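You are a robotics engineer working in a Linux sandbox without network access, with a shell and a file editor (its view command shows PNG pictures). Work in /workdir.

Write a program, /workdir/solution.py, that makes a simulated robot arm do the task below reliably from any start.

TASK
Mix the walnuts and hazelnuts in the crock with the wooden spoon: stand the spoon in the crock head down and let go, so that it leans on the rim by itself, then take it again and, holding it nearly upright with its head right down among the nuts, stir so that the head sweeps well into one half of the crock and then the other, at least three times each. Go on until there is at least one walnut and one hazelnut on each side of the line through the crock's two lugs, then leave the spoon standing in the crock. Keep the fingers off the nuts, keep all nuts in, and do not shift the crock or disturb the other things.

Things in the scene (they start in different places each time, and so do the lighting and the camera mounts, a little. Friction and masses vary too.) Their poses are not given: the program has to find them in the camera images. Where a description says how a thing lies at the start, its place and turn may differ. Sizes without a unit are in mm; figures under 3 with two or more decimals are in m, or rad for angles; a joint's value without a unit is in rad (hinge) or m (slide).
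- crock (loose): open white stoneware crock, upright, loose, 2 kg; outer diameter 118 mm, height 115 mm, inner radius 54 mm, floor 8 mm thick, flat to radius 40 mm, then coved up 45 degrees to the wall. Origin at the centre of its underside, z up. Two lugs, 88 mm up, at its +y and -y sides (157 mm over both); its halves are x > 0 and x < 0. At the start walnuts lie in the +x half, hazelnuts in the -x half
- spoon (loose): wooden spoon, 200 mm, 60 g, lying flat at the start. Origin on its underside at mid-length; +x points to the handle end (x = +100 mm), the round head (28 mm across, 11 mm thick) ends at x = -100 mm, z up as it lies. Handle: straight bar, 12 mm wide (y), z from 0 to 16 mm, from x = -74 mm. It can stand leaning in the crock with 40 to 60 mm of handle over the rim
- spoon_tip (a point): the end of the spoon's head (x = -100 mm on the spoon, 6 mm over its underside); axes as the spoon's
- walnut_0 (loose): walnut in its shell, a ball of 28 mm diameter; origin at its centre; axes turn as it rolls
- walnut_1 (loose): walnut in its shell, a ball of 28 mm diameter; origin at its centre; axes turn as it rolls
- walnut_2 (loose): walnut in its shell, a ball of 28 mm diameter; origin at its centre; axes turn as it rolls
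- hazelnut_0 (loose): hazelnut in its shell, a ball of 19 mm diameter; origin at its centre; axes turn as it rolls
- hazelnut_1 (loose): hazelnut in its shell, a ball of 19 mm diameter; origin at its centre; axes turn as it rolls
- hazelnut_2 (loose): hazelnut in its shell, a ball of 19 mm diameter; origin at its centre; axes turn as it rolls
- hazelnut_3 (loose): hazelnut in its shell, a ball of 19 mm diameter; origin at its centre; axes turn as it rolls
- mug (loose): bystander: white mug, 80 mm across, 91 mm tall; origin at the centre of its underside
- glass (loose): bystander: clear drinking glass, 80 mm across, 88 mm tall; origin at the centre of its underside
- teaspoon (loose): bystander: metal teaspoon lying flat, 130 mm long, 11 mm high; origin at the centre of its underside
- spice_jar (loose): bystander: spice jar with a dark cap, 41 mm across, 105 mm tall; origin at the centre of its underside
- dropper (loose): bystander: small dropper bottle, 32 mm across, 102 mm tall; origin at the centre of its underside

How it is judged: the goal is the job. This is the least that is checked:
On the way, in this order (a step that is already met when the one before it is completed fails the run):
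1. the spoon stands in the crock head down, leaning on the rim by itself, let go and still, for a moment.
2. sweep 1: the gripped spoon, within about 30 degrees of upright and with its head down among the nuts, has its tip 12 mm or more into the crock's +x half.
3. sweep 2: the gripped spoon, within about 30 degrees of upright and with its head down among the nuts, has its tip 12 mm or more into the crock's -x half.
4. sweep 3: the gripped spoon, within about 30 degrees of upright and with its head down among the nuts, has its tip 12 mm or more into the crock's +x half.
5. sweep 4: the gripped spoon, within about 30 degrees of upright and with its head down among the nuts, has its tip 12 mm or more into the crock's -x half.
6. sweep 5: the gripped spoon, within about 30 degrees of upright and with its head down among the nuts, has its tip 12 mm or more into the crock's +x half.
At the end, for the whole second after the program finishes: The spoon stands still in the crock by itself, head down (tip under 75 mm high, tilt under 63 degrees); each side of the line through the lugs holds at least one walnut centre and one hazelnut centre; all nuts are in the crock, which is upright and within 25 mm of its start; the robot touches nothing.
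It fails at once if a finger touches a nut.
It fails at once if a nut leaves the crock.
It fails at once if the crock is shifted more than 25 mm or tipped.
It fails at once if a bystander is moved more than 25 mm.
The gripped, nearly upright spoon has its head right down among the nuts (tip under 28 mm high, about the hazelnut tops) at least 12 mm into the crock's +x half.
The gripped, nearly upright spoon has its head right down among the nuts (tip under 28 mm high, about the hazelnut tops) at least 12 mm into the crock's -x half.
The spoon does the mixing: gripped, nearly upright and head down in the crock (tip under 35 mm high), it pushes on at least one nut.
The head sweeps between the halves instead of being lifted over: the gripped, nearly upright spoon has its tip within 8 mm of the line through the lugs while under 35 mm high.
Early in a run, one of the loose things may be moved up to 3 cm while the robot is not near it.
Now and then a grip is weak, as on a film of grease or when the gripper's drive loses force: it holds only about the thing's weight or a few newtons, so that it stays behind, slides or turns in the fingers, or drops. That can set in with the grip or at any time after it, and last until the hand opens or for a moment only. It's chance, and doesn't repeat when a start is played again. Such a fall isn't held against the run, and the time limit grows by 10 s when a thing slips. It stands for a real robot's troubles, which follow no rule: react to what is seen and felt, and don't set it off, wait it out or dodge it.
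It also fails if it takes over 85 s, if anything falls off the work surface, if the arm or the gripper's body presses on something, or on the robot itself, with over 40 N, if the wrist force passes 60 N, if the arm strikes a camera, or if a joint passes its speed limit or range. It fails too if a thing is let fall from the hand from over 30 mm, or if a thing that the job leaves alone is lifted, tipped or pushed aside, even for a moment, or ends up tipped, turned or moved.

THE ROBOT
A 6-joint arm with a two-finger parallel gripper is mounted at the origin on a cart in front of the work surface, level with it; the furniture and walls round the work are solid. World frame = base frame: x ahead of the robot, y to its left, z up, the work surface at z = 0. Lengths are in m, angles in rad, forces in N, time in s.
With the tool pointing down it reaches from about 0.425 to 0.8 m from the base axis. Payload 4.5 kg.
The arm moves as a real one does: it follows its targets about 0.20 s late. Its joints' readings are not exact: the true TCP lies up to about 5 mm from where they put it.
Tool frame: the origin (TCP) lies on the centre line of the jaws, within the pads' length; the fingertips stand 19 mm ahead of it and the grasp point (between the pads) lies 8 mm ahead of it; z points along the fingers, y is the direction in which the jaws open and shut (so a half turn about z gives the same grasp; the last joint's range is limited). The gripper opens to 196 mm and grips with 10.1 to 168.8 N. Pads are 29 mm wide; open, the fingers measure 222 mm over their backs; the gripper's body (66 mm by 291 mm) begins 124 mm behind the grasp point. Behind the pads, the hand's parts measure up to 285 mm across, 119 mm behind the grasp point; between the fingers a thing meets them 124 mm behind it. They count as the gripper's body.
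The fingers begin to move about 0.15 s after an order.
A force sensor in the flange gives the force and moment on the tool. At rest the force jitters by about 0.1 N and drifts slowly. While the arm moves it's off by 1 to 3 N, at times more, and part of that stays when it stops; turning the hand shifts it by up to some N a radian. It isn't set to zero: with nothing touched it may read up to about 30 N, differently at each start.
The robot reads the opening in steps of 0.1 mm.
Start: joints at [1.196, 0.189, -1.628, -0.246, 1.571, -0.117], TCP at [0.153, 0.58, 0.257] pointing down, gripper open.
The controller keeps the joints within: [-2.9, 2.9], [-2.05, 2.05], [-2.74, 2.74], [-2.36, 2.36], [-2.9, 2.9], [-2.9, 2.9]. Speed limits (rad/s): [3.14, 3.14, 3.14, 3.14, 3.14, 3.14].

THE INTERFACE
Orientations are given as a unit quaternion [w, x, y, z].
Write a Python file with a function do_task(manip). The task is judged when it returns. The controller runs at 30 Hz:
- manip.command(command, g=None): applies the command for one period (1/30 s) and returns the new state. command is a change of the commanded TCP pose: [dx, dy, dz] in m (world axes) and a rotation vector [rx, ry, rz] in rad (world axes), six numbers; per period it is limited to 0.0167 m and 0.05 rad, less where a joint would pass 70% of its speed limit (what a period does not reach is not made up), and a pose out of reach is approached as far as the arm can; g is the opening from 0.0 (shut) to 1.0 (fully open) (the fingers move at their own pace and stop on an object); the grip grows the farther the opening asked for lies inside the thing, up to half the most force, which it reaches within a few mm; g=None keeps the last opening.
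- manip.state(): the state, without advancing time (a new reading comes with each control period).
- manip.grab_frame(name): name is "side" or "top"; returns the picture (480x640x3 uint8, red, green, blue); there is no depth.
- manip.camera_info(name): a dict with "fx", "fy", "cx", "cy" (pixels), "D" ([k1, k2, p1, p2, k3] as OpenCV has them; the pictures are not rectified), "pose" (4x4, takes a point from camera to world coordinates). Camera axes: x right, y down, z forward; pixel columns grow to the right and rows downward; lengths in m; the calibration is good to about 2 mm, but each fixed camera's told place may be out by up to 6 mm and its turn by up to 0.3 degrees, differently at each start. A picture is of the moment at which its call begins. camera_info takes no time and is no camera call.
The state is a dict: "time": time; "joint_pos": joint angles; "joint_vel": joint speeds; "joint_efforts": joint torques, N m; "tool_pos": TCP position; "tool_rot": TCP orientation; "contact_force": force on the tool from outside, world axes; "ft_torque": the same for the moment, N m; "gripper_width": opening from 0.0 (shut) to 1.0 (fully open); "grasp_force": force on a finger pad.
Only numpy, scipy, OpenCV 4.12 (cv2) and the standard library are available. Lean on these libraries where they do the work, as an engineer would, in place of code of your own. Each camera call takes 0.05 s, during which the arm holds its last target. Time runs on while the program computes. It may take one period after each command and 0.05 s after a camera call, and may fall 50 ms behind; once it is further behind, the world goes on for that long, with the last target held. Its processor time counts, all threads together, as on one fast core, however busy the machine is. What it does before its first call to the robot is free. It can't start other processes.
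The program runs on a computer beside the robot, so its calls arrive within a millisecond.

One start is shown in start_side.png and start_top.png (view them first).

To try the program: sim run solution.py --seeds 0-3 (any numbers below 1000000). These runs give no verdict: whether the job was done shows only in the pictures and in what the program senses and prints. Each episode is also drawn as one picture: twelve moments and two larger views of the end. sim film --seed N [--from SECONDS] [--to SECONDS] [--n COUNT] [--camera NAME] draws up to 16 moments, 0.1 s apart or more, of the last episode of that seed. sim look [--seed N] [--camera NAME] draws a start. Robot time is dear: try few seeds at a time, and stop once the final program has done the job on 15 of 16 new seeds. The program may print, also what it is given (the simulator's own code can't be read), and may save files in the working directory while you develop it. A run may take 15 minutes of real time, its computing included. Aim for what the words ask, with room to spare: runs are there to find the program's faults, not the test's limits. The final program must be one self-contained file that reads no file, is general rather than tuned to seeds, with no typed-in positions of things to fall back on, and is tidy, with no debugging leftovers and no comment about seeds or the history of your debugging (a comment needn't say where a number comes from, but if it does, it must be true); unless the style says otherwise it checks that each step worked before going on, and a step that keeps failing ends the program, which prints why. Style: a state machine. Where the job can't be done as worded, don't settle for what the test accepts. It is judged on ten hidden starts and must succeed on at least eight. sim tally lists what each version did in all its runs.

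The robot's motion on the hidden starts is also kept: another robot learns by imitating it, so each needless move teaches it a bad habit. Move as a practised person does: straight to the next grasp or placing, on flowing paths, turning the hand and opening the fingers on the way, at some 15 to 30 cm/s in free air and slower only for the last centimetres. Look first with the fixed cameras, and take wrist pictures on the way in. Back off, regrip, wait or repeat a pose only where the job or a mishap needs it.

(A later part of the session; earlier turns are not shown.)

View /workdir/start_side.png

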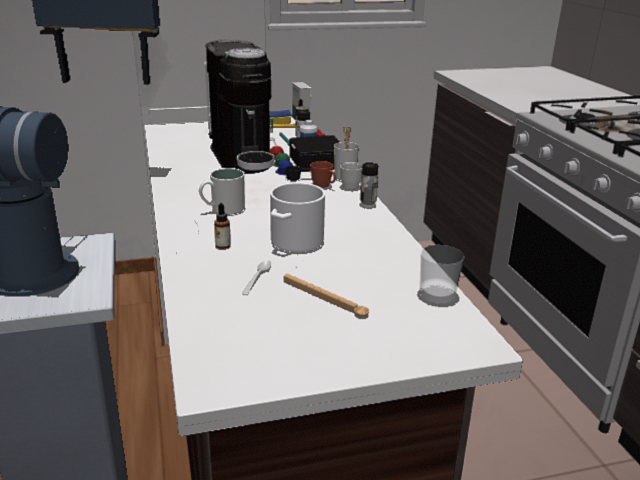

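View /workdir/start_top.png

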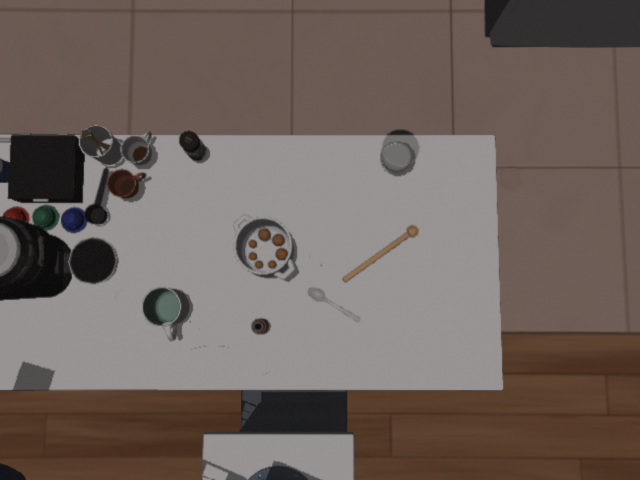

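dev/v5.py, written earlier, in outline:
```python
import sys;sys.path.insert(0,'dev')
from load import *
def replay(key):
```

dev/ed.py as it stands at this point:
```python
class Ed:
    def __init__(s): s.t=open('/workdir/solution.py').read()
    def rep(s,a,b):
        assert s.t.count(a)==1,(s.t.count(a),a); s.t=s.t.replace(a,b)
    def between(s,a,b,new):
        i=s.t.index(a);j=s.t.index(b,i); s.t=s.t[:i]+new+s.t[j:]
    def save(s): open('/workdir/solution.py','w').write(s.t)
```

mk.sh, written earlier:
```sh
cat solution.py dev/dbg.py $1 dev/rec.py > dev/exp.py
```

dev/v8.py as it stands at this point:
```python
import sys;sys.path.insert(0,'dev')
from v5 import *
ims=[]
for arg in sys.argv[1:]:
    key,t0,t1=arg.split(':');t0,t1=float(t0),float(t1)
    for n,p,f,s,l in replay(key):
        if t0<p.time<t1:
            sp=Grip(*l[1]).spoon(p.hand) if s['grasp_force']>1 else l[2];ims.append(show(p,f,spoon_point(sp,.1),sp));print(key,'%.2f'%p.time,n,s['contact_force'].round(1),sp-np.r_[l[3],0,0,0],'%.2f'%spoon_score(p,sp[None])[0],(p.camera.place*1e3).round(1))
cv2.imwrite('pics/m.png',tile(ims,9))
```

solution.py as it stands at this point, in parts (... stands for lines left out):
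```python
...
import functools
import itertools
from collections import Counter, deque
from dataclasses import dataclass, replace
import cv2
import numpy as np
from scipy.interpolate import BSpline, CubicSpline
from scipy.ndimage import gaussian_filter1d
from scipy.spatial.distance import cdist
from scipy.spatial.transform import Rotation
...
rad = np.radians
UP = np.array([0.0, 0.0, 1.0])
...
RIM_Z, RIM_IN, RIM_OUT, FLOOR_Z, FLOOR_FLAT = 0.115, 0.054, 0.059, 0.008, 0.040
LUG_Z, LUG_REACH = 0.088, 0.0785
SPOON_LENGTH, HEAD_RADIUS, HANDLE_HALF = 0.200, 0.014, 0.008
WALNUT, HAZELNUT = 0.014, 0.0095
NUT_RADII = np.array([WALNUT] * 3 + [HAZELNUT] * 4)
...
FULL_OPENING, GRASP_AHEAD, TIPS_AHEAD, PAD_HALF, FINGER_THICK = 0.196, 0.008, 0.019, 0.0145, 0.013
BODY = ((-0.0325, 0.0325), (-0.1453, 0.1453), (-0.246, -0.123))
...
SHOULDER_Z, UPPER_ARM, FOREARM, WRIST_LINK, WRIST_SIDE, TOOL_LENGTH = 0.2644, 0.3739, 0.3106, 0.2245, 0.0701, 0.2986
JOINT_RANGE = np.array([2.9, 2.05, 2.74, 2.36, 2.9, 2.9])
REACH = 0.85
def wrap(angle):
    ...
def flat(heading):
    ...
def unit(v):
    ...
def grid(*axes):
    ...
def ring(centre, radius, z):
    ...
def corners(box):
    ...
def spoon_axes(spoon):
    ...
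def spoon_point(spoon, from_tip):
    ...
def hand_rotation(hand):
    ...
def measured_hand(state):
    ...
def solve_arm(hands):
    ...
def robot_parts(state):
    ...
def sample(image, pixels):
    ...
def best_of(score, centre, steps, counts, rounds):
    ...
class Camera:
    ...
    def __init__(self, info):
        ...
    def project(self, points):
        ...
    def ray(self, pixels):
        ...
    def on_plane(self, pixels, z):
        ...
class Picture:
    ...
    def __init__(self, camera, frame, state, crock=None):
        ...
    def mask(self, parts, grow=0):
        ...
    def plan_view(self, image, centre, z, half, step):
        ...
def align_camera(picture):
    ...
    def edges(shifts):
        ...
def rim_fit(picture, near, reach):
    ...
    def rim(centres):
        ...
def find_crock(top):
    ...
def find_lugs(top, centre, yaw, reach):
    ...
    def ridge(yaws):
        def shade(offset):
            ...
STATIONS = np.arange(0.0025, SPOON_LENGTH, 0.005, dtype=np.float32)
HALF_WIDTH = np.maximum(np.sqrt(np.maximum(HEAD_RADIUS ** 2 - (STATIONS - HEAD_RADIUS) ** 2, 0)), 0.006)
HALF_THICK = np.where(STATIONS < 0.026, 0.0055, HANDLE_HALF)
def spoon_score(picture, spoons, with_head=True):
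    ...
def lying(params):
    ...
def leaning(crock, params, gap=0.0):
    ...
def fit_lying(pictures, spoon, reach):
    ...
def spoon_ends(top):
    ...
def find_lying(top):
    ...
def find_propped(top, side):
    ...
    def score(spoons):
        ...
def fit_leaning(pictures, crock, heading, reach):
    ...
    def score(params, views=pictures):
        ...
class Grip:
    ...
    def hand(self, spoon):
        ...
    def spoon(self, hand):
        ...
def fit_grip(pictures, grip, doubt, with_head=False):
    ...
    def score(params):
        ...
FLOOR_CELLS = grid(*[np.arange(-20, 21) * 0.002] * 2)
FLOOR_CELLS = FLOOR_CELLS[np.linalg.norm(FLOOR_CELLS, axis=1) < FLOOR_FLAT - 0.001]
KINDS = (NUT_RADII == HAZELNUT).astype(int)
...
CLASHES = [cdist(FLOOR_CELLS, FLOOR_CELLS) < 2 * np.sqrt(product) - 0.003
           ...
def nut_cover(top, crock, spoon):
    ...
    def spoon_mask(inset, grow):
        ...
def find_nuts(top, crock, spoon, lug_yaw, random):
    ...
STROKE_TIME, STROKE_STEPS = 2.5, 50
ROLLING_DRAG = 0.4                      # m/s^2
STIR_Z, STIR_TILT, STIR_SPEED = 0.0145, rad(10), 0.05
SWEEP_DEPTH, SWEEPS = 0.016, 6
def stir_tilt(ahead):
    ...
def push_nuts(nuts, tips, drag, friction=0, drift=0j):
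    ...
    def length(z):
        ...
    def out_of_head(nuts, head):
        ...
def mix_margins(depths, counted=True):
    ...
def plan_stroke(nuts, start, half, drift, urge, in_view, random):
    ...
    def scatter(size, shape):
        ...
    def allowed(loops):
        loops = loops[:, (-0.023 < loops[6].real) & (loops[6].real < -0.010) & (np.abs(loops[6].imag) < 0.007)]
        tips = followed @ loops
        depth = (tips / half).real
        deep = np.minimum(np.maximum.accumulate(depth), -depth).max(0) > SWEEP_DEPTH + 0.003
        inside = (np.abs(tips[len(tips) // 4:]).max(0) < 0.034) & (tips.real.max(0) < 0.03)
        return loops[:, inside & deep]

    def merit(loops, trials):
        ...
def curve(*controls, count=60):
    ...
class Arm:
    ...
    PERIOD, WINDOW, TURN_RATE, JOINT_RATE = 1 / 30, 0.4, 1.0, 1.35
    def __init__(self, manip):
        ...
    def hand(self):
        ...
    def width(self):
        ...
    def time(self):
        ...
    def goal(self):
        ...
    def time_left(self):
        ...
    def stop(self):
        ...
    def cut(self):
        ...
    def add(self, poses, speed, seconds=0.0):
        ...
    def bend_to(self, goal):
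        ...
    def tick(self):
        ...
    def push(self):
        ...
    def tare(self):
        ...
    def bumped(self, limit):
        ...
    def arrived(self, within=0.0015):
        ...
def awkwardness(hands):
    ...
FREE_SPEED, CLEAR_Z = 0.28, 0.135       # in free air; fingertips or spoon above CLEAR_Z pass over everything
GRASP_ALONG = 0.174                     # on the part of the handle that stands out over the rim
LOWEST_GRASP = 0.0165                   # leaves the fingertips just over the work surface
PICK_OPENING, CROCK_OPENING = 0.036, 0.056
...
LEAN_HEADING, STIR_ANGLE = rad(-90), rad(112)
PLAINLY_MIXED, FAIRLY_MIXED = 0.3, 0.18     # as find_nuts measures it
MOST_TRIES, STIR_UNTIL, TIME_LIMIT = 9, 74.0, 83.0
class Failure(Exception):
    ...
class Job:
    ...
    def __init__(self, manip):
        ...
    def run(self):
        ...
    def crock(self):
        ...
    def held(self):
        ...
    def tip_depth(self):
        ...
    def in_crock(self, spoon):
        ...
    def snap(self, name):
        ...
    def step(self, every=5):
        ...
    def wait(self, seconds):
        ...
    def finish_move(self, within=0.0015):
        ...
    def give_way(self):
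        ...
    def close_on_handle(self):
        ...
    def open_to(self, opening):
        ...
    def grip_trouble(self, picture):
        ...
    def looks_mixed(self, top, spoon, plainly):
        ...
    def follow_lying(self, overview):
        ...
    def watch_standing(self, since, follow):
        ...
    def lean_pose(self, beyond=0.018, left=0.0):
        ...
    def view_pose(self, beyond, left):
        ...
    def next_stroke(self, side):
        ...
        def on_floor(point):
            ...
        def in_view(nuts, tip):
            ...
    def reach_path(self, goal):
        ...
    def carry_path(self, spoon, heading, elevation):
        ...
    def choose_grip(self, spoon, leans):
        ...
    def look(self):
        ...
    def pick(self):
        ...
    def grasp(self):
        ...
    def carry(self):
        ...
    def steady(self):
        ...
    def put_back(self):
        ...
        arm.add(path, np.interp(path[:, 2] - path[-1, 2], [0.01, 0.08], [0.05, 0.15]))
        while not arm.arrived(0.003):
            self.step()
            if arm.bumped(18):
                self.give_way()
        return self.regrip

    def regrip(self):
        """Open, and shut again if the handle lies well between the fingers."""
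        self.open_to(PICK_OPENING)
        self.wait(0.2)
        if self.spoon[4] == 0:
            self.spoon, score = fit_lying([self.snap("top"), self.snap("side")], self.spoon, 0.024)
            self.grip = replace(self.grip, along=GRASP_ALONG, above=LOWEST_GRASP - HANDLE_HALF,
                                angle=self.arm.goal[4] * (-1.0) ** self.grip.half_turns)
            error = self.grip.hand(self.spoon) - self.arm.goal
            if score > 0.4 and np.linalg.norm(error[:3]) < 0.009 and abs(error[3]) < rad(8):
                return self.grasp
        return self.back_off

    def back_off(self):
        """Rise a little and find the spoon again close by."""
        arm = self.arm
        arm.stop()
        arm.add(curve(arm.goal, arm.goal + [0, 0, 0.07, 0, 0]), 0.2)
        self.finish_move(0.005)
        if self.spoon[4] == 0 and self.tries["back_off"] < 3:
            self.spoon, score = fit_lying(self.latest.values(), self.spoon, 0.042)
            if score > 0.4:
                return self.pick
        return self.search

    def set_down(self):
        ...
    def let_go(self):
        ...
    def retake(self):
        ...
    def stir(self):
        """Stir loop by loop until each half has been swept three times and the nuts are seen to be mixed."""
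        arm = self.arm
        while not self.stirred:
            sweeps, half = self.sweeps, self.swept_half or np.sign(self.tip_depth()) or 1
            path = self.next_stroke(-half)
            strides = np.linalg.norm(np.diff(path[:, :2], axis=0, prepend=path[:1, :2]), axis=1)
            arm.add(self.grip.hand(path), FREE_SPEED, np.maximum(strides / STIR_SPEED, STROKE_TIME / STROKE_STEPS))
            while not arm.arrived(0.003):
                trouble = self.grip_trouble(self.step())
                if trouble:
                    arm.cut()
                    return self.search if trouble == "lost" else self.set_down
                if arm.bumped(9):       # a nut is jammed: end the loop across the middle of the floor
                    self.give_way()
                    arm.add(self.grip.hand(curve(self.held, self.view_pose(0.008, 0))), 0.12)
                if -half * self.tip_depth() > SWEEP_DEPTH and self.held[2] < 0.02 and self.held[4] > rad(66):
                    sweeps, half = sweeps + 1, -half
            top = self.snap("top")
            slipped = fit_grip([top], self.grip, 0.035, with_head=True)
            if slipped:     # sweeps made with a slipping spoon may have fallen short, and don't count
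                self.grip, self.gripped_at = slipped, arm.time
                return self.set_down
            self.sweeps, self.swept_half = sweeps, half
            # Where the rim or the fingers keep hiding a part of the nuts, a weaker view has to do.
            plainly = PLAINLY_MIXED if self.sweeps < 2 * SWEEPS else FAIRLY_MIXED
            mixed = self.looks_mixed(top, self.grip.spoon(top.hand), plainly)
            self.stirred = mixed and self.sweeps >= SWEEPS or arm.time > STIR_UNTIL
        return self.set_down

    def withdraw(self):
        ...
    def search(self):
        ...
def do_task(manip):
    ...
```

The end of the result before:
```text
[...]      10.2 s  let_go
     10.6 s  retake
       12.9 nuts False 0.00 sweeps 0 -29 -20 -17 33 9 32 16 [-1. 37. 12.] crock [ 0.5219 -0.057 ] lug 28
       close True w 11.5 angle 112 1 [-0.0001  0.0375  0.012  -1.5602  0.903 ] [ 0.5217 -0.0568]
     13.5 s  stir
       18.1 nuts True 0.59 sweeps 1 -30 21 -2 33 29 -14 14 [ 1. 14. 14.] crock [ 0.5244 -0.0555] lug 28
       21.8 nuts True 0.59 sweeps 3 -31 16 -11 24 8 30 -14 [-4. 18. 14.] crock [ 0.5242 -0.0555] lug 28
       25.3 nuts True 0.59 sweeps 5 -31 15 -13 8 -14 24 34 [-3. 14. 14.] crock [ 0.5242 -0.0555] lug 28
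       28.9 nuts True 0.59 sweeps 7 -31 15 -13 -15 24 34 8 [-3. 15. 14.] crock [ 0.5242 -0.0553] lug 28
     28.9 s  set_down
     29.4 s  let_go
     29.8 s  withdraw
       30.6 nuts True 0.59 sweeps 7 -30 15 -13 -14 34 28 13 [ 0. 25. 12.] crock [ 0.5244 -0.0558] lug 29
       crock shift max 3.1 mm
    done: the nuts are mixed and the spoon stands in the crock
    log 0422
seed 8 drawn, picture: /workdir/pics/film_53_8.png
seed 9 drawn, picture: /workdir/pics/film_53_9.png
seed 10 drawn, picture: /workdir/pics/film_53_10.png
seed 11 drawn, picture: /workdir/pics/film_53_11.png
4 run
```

```bash
cd /workdir && cat > dev/t8.py <<'E'
import sys;sys.path.insert(0,'dev')
from v5 import *
key=sys.argv[1];t0,t1=map(float,sys.argv[2:4]);ims=[];lat={}
for n,p,f,s,l in replay(key):
    lat[n]=p
    if t0<p.time<t1:
        sp=l[2];fit=fit_lying(lat.values(),sp,.024)
        print('%.2f'%p.time,n,p.hand,'w%.0f g%.0f'%(s['gripper_width']*196,s['grasp_force']),sp,fit[0],'%.2f'%fit[1],[round(float(spoon_score(v,fit[0][None])[0]),2) for v in lat.values()])
        ims.append(show(p,f,spoon_point(sp,.1),sp))
cv2.imwrite('pics/m.png',tile(ims[:24],8))
E
python3 dev/t8.py 7360 5.3 10; sim film --seed 10 --from 5.5 --to 17 --n 16
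```

View /workdir/pics/m.png

```text
5.42 top [ 0.6833 -0.2837  0.0225  0.0351  0.2091] w36 g0 [ 0.5092 -0.2917  0.008   0.0461  0.    ] [ 0.5136 -0.2826  0.008   0.0298  0.    ] -0.06 [0.0, -0.06]
5.63 side [ 0.6834 -0.2836  0.0175  0.0352  0.2091] w36 g0 [ 0.5092 -0.2917  0.008   0.0461  0.    ] [ 0.5147 -0.2816  0.008   0.0243  0.    ] -0.03 [0.0, -0.03]
5.85 top [ 0.6835 -0.2837  0.0169  0.0352  0.2087] w16 g0 [ 0.5092 -0.2917  0.008   0.0461  0.    ] [ 0.5147 -0.2816  0.008   0.0243  0.    ] -0.03 [0.0, -0.03]
6.07 side [ 0.6835 -0.2837  0.0169  0.0349  0.2087] w12 g63 [ 0.5092 -0.2917  0.008   0.0461  0.    ] [ 0.5132 -0.2768  0.008   0.0134  0.    ] 0.08 [0.0, 0.08]
6.28 top [ 0.6836 -0.2837  0.0169  0.0349  0.2087] w12 g23 [ 0.5092 -0.2917  0.008   0.0461  0.    ] [ 0.5132 -0.2768  0.008   0.0134  0.    ] 0.08 [0.0, 0.08]
6.50 side [ 0.6829 -0.2834  0.0207  0.0352  0.2089] w12 g23 [ 0.5092 -0.2917  0.008   0.0461  0.    ] [ 0.5133 -0.2763  0.008   0.0461  0.    ] 0.07 [0.0, 0.07]
6.72 top [ 0.6835 -0.2833  0.0207  0.0357  0.205 ] w33 g0 [ 0.5092 -0.2917  0.008   0.0461  0.    ] [ 0.5133 -0.2763  0.008   0.0461  0.    ] 0.07 [0.0, 0.07]
6.90 top [ 0.6833 -0.2834  0.018   0.0354  0.2048] w36 g0 [ 0.5143 -0.2751  0.008   0.0079  0.    ] [ 0.5137 -0.2763  0.008   0.0461  0.    ] 0.07 [0.0, 0.07]
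6.95 side [ 0.6832 -0.2835  0.0176  0.0353  0.205 ] w36 g0 [ 0.5143 -0.2751  0.008   0.0079  0.    ] [ 0.5143 -0.2752  0.008  -0.003   0.    ] 0.02 [0.0, 0.02]
7.03 side [ 0.6831 -0.2835  0.0172  0.0352  0.2051] w36 g0 [ 0.5143 -0.2751  0.008   0.0079  0.    ] [ 0.514  -0.2775  0.008   0.0461  0.    ] 0.03 [0.0, 0.03]
7.25 top [ 0.6826 -0.2832  0.0174  0.0354  0.2063] w36 g0 [ 0.5143 -0.2751  0.008   0.0079  0.    ] [ 0.514  -0.2775  0.008   0.0461  0.    ] 0.03 [0.0, 0.03]
7.47 side [ 0.6826 -0.2831  0.0371  0.0354  0.2067] w36 g0 [ 0.5143 -0.2751  0.008   0.0079  0.    ] [ 0.5139 -0.2774  0.008   0.0189  0.    ] 0.02 [0.0, 0.02]
7.68 top [ 0.6838 -0.2837  0.0725  0.0351  0.2033] w36 g0 [ 0.5143 -0.2751  0.008   0.0079  0.    ] [ 0.5139 -0.2774  0.008   0.0189  0.    ] 0.02 [0.0, 0.02]
7.90 side [ 0.6834 -0.2835  0.0862  0.0351  0.204 ] w36 g0 [ 0.5139 -0.2774  0.008   0.0189  0.    ] [ 0.5143 -0.277   0.008   0.0189  0.    ] 0.11 [0.0, 0.11]
8.12 top [ 0.6831 -0.2834  0.0875  0.0352  0.2049] w53 g0 [ 0.5139 -0.2774  0.008   0.0189  0.    ] [ 0.5143 -0.277   0.008   0.0189  0.    ] 0.13 [0.01, 0.11]
8.33 side [ 0.6832 -0.2834  0.0881  0.0353  0.2047] w56 g0 [ 0.5139 -0.2774  0.008   0.0189  0.    ] [ 0.5136 -0.2771  0.008   0.0243  0.    ] 0.13 [0.01, 0.12]
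8.55 top [ 0.6824 -0.2828  0.098   0.0417  0.2038] w56 g0 [ 0.5139 -0.2774  0.008   0.0189  0.    ] [ 0.5136 -0.2771  0.008   0.0243  0.    ] 0.13 [0.01, 0.12]
8.77 side [ 0.682  -0.2828  0.1442  0.1013  0.1686] w56 g0 [ 0.5139 -0.2774  0.008   0.0189  0.    ] [ 0.5121 -0.2781  0.008   0.0189  0.    ] 0.13 [0.02, 0.11]
8.98 top [ 0.6773 -0.2819  0.1926  0.251   0.0873] w56 g0 [ 0.5139 -0.2774  0.008   0.0189  0.    ] [ 0.5121 -0.2786  0.008   0.0243  0.    ] 0.15 [0.04, 0.11]
9.20 side [ 0.6707 -0.2805  0.2212  0.4362 -0.0106] w56 g0 [ 0.5139 -0.2774  0.008   0.0189  0.    ] [ 0.5117 -0.2809  0.008   0.0243  0.    ] 0.13 [0.05, 0.08]
9.42 top [ 0.6638 -0.279   0.237   0.627  -0.1106] w56 g0 [ 0.5139 -0.2774  0.008   0.0189  0.    ] [ 0.5117 -0.2809  0.008   0.0243  0.    ] 0.08 [0.0, 0.08]
9.63 side [ 0.6575 -0.2778  0.2465  0.8192 -0.211 ] w56 g0 [ 0.5139 -0.2774  0.008   0.0189  0.    ] [ 0.5121 -0.2815  0.008   0.0189  0.    ] 0.06 [0.0, 0.06]
9.85 top [ 0.6507 -0.2763  0.2522  1.0115 -0.3107] w56 g0 [ 0.5139 -0.2774  0.008   0.0189  0.    ] [ 0.5117 -0.2826  0.008   0.0079  0.    ] 0.37 [0.44, -0.07]
picture: /workdir/pics/part_2_10.png
```

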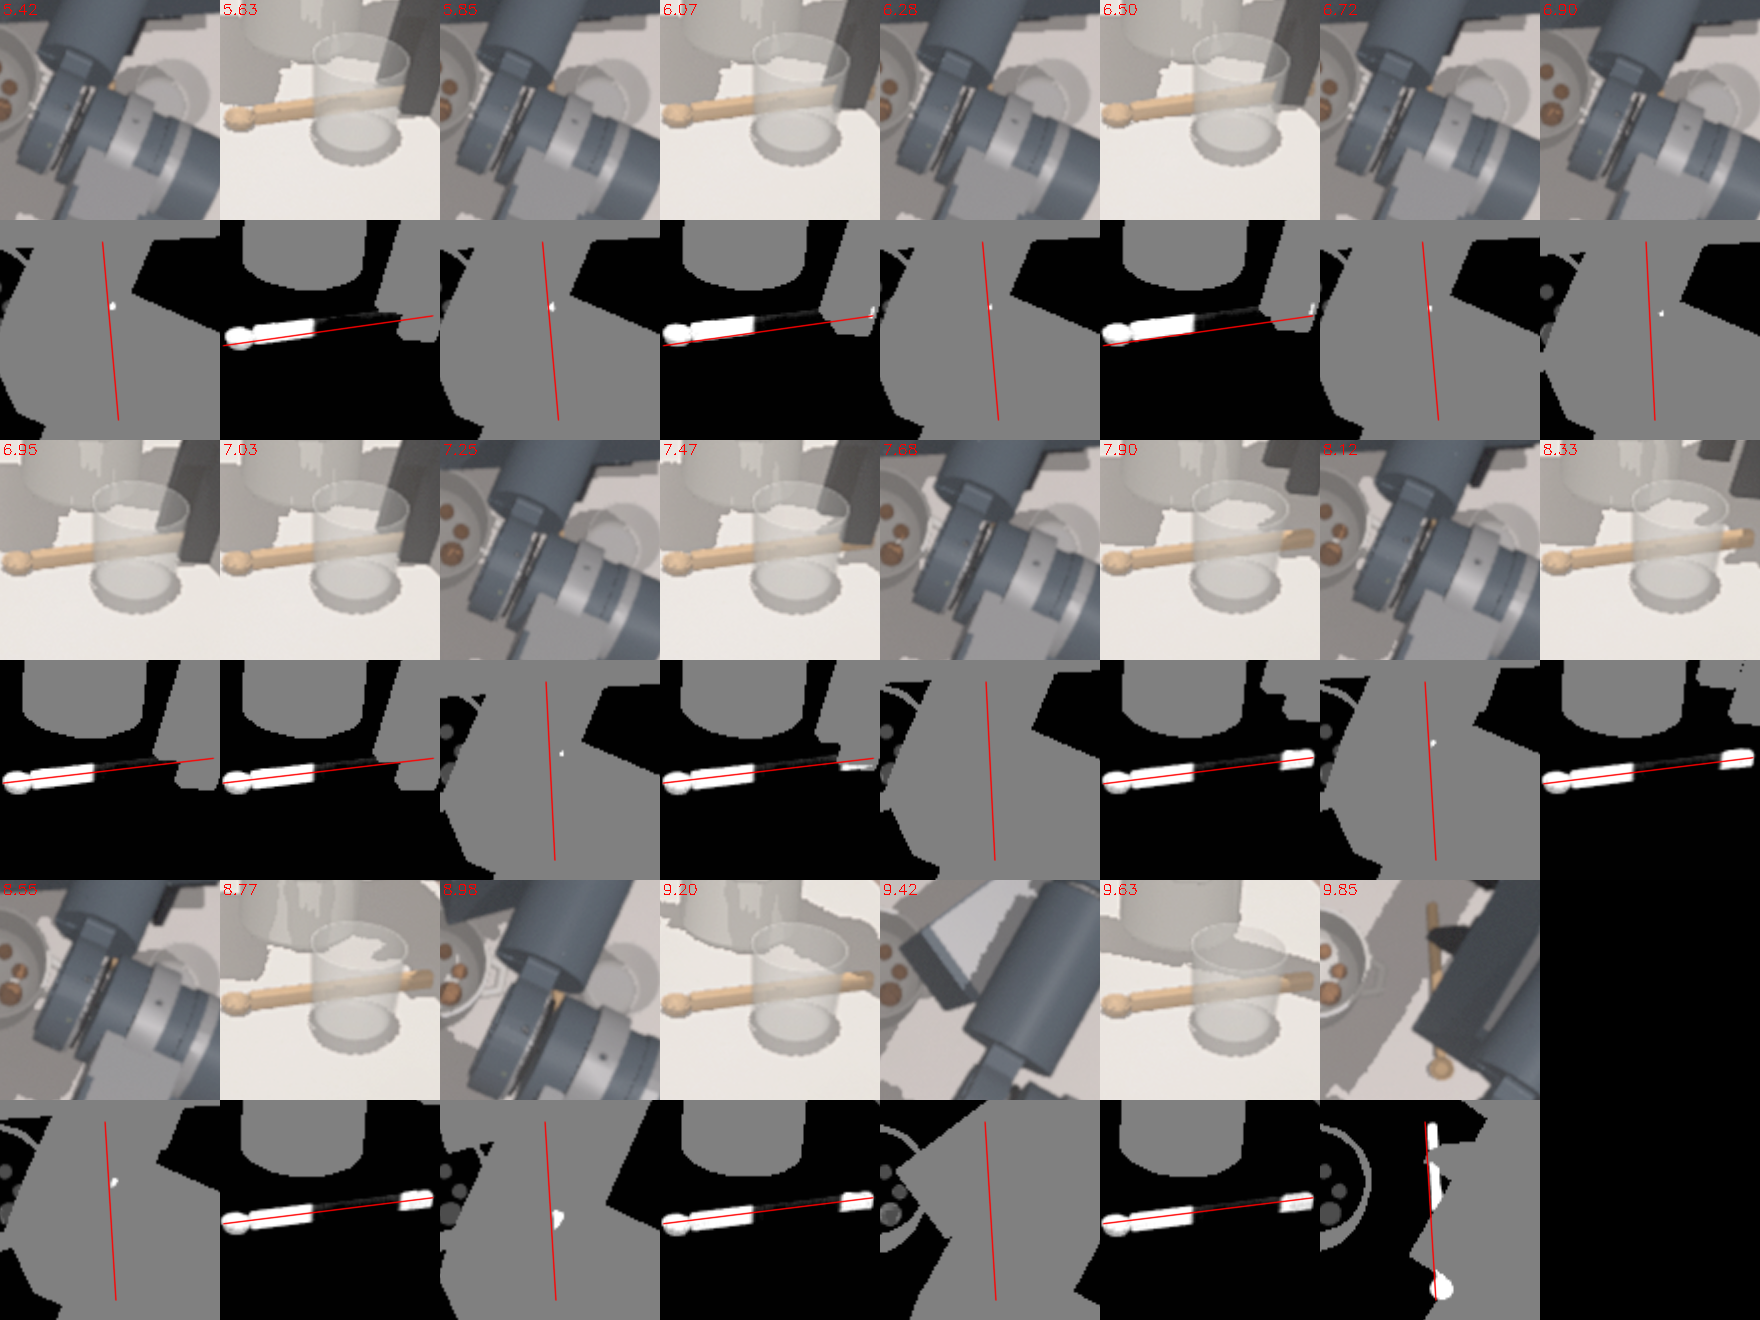

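```bash
cd /workdir && cat > dev/e10.py <<'E'
from ed import Ed
e=Ed()
e.between("    def regrip(","    def back_off(",'''    def regrip(self):
        """Open, and shut again if the lying handle was felt between the fingers and isn't seen elsewhere."""
        arm = self.arm
        felt = 0.009 < arm.width < 0.021
        self.open_to(PICK_OPENING)
        if not felt or self.spoon[4] != 0:
            return self.back_off
        spoon, score = fit_lying([self.snap("top"), self.snap("side")], self.spoon, 0.024)
        if score > 0.4:
            self.spoon = spoon
        self.grip = replace(self.grip, along=GRASP_ALONG, above=LOWEST_GRASP - HANDLE_HALF,
                            angle=arm.goal[4] * (-1.0) ** self.grip.half_turns)
        error = self.grip.hand(self.spoon) - arm.goal
        return self.grasp if np.linalg.norm(error[:3]) < 0.012 and abs(error[3]) < rad(8) else self.back_off

''')
e.rep("depth = (tips / half).real\n","depth = (tips[11:-11] / half).real      # while the spoon is well upright\n")
e.rep("self.held[4] > rad(66):\n                    sweeps","self.held[4] > rad(65):\n                    sweeps")
e.save()
E
cd dev; python3 e10.py; cd ..; rm data/fr_* data/run_* data/dbg_* data/nut_*; sh mk.sh; cat > dev/f.sh <<'E'
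grep -v "printed:\|drawn, pic\|close True" | sed 's/(forces smoothed.*limit)//; s/^ *//' | awk '/^[0-9.]+ s  [a-z_]+$/{printf "%s:%s ",$3,$1;n=1;next}{if(n)print "";n=0;print}'
E
sim run dev/exp.py --seeds 12-17 | sh dev/f.sh
```

```text
seed 12: ran (32.37 s, 0.86 s of it while the program computed)
peaks : {'wrist_N': 6.61, 'joint_speed': 0.49}
look:0.0 pick:0.0 grasp:5.7 carry:6.2 set_down:8.8 let_go:10.2 retake:10.6 
13.2 nuts False 0.00 sweeps 0 -28 -21 -17 34 33 -1 12 [ 7. 33. 12.] crock [0.5392 0.157 ] lug 6
stir:14.0 
trouble 14.18 weak dangle 0 dalong 0 F 16
set_down:14.2 let_go:14.9 retake:15.3 
16.5 nuts False 0.00 sweeps 0 -27 -32 -17 15 -10 32 33 [12. 41. 15.] crock [0.5404 0.157 ] lug 6
stir:17.3 
21.5 nuts False 0.00 sweeps 2 -22 -23 0 27 -8 34 11 [ 5. 16. 14.] crock [0.5352 0.16  ] lug 6
25.0 nuts True 0.53 sweeps 4 -30 -10 26 35 -7 33 9 [ 5. 14. 14.] crock [0.5362 0.1598] lug 7
28.9 nuts True 0.43 sweeps 6 -26 23 -6 -7 31 11 32 [ 0. 12. 14.] crock [0.5354 0.1595] lug 7
set_down:28.9 let_go:29.5 withdraw:29.9 
30.9 nuts True 0.25 sweeps 6 -8 -28 23 12 31 -3 32 [-3. 28. 14.] crock [0.5359 0.16  ] lug 7
crock shift max 5.0 mm
done: the nuts are mixed and the spoon stands in the crock
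log 7141
seed 13: ran (30.68 s, 0.67 s of it while the program computed)
peaks : {'wrist_N': 6.06, 'joint_speed': 0.49}
look:0.0 pick:0.0 grasp:5.5 carry:5.9 set_down:10.1 let_go:11.4 retake:11.9 
14.1 nuts False 0.00 sweeps 0 29 17 15 -11 -33 -33 -15 [ 2. 32. 12.] crock [0.5296 0.0047] lug -30
stir:14.9 
19.3 nuts True 0.41 sweeps 2 34 26 -7 -26 21 -16 3 [-5. 18. 14.] crock [0.5339 0.0015] lug -33
23.1 nuts True 0.51 sweeps 4 10 29 -18 -16 21 3 -32 [-3. 15. 13.] crock [0.5339 0.0015] lug -33
26.8 nuts True 0.53 sweeps 6 -18 29 9 -33 21 -16 3 [-7. 12. 14.] crock [0.5334 0.0015] lug -33
set_down:26.8 let_go:27.4 withdraw:27.8 
29.2 nuts True 0.75 sweeps 6 29 -20 9 -33 31 18 1 [-10.  39.  12.] crock [0.5341 0.0012] lug -33
crock shift max 5.6 mm
done: the nuts are mixed and the spoon stands in the crock
log 8830
seed 14: ran (28.95 s, 0.7 s of it while the program computed)
peaks : {'wrist_N': 2.99, 'joint_speed': 0.48}
look:0.0 pick:0.0 grasp:5.1 carry:5.6 set_down:8.8 let_go:10.2 retake:10.6 
13.0 nuts False 0.00 sweeps 0 17 17 34 -34 -30 -13 9 [-1. 29. 12.] crock [0.5215 0.0525] lug 33
stir:13.6 
18.0 nuts True 0.82 sweeps 2 -7 -29 20 -35 33 -28 35 [ 7. 11. 14.] crock [0.5212 0.0525] lug 33
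21.7 nuts True 0.43 sweeps 4 -15 13 -32 -28 -13 33 34 [ 1. 14. 14.] crock [0.5212 0.0525] lug 33
25.6 nuts True 0.42 sweeps 6 15 -31 -12 31 -15 35 -27 [ 3. 13. 14.] crock [0.5212 0.0525] lug 33
set_down:25.6 let_go:26.1 withdraw:26.6 
27.4 nuts True 0.77 sweeps 6 -31 16 -13 -27 9 32 33 [ 0. 26. 12.] crock [0.521  0.0525] lug 32
crock shift max 1.3 mm
done: the nuts are mixed and the spoon stands in the crock
log 8701
seed 15: ran (31.04 s, 0.78 s of it while the program computed)
peaks : {'wrist_N': 8.76, 'joint_speed': 0.48}
look:0.0 pick:0.0 grasp:5.8 carry:6.3 set_down:8.8 let_go:10.2 retake:10.6 
12.9 nuts False 0.00 sweeps 0 -15 -15 -36 33 31 -1 13 [ 1. 21. 12.] crock [ 0.6438 -0.066 ] lug -6
stir:13.5 
17.5 nuts False 0.00 sweeps 2 -29 1 -33 30 -2 -2 -6 [-3.  9. 13.] crock [ 0.6436 -0.0655] lug -6
bump 18.64 9 [ 0.6625 -0.1092  0.1792  1.5679 -0.6599]
20.2 nuts True 0.72 sweeps 3 -23 21 -34 -18 -4 1 30 [ 0.  7. 14.] crock [ 0.6456 -0.066 ] lug -6
23.8 nuts True 0.53 sweeps 5 -30 18 -12 34 -25 7 28 [ 0.  9. 14.] crock [ 0.6456 -0.066 ] lug -6
27.6 nuts True 0.56 sweeps 7 -32 -14 18 35 26 5 -25 [-5. 13. 14.] crock [ 0.6456 -0.0662] lug -6
set_down:27.6 let_go:28.2 withdraw:28.6 
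29.6 nuts True 0.57 sweeps 7 -15 21 -33 34 26 -24 5 [-2. 23. 12.] crock [ 0.6456 -0.0665] lug -6
crock shift max 2.8 mm
done: the nuts are mixed and the spoon stands in the crock
log 6327
seed 16: ran (33.62 s, 0.74 s of it while the program computed)
peaks : {'wrist_N': 7.82, 'joint_speed': 0.48}
look:0.0 pick:0.0 grasp:5.7 carry:6.2 set_down:8.8 let_go:10.2 retake:10.7 
12.8 nuts False 0.00 sweeps 0 13 14 33 -30 -32 -10 6 [ 0. 21. 12.] crock [ 0.4884 -0.111 ] lug 28
stir:13.4 
17.8 nuts True 0.65 sweeps 2 -12 13 -23 35 0 24 -17 [ 4.  9. 14.] crock [ 0.4884 -0.1105] lug 28
trouble 18.32 weak dangle 0 dalong 0 F 11
set_down:18.3 let_go:19.8 retake:20.2 
21.6 nuts True 0.73 sweeps 2 15 -18 -15 -17 31 35 12 [ 7. 22. 12.] crock [ 0.4884 -0.1115] lug 27
stir:22.2 
26.4 nuts True 0.48 sweeps 4 5 -30 -3 33 28 -14 15 [ 2. 10. 14.] crock [ 0.4886 -0.1107] lug 27
30.1 nuts True 0.75 sweeps 6 9 -27 0 19 36 -11 29 [ 5. 10. 14.] crock [ 0.4879 -0.1105] lug 28
set_down:30.1 let_go:30.7 withdraw:31.1 
32.2 nuts True 0.68 sweeps 6 10 0 -27 20 36 28 -11 [ 4. 20. 12.] crock [ 0.4886 -0.111 ] lug 28
crock shift max 1.0 mm
done: the nuts are mixed and the spoon stands in the crock
log 5788
seed 17: ran (78.35 s, 2.58 s of it while the program computed)
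peaks : {'wrist_N': 4.05, 'joint_speed': 0.5}
look:0.0 pick:0.0 grasp:5.3 carry:5.8 set_down:9.6 let_go:11.0 retake:11.4 
13.6 nuts False 0.00 sweeps 0 29 17 19 -34 -34 -12 -17 [ 1. 29. 12.] crock [ 0.5893 -0.0456] lug -38
stir:14.3 
19.0 nuts True 0.37 sweeps 2 25 -24 11 -6 34 -8 13 [-2. 18. 14.] crock [ 0.5893 -0.0456] lug -38
22.7 nuts True 0.36 sweeps 4 33 8 -28 1 19 -5 -16 [ 1. 20. 13.] crock [ 0.5886 -0.0456] lug -38
26.4 nuts False 0.18 sweeps 6 7 34 -35 -3 18 0 -21 [ 1. 14. 14.] crock [ 0.5891 -0.0454] lug -40
30.0 nuts False 0.16 sweeps 8 34 2 -35 -7 -24 12 29 [-1. 21. 14.] crock [ 0.5888 -0.0459] lug -38
33.6 nuts False 0.19 sweeps 10 -33 33 -1 -19 0 -4 18 [ 0. 17. 14.] crock [ 0.5886 -0.0461] lug -38
37.3 nuts False 0.13 sweeps 12 -30 1 25 15 -21 -3 30 [ 2. 18. 14.] crock [ 0.5891 -0.0454] lug -40
40.8 nuts True 0.20 sweeps 14 1 -34 33 -8 -26 8 27 [-2. 20. 14.] crock [ 0.5891 -0.0456] lug -38
set_down:40.8 let_go:41.4 withdraw:41.8 
42.7 nuts False 0.10 sweeps 14 32 9 -34 -1 -10 -26 29 [ 2. 41. 13.] crock [ 0.5893 -0.0464] lug -38
retake:42.7 
43.8 nuts False 0.18 sweeps 14 -34 34 9 -10 -24 29 -1 [ 1. 42. 14.] crock [ 0.5891 -0.0469] lug -38
stir:44.4 
48.9 nuts False 0.05 sweeps 16 -21 21 22 13 -2 35 -4 [-5. 12. 14.] crock [ 0.5888 -0.0454] lug -38
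52.8 nuts False 0.06 sweeps 18 -20 28 21 13 -1 34 14 [-7. 13. 14.] crock [ 0.5883 -0.0456] lug -38
56.5 nuts False 0.12 sweeps 20 20 34 -34 -22 -4 6 -8 [-6. 16. 14.] crock [ 0.5888 -0.0456] lug -38
60.3 nuts False 0.00 sweeps 22 30 -14 15 33 4 -2 22 [ 3. 20. 14.] crock [ 0.5891 -0.0451] lug -39
63.8 nuts False 0.10 sweeps 24 -36 6 31 -25 14 -8 -8 [-5. 15. 14.] crock [ 0.5898 -0.0456] lug -39
67.5 nuts True 0.20 sweeps 26 -32 34 8 17 -5 -19 0 [ 0. 20. 14.] crock [ 0.5886 -0.0456] lug -38
set_down:67.5 let_go:68.1 withdraw:68.5 
69.6 nuts False 0.12 sweeps 26 -32 8 34 -16 17 0 -19 [ 1. 39. 12.] crock [ 0.5888 -0.0464] lug -38
retake:69.6 
70.7 nuts False 0.15 sweeps 26 8 -32 33 17 -18 -19 1 [ 0. 41. 13.] crock [ 0.5891 -0.0464] lug -38
stir:71.3 
75.1 nuts False 0.10 sweeps 28 -34 7 34 -4 30 14 -21 [ 3. 20. 14.] crock [ 0.5888 -0.0454] lug -38
set_down:75.1 let_go:75.6 withdraw:76.0 
76.8 nuts False 0.02 sweeps 28 -34 32 8 12 28 -4 -22 [ 4. 40. 12.] crock [ 0.5891 -0.0464] lug -38
crock shift max 1.6 mm
stopped: no time is left to stir until the nuts are seen to be mixed
log 7922
6 run
```

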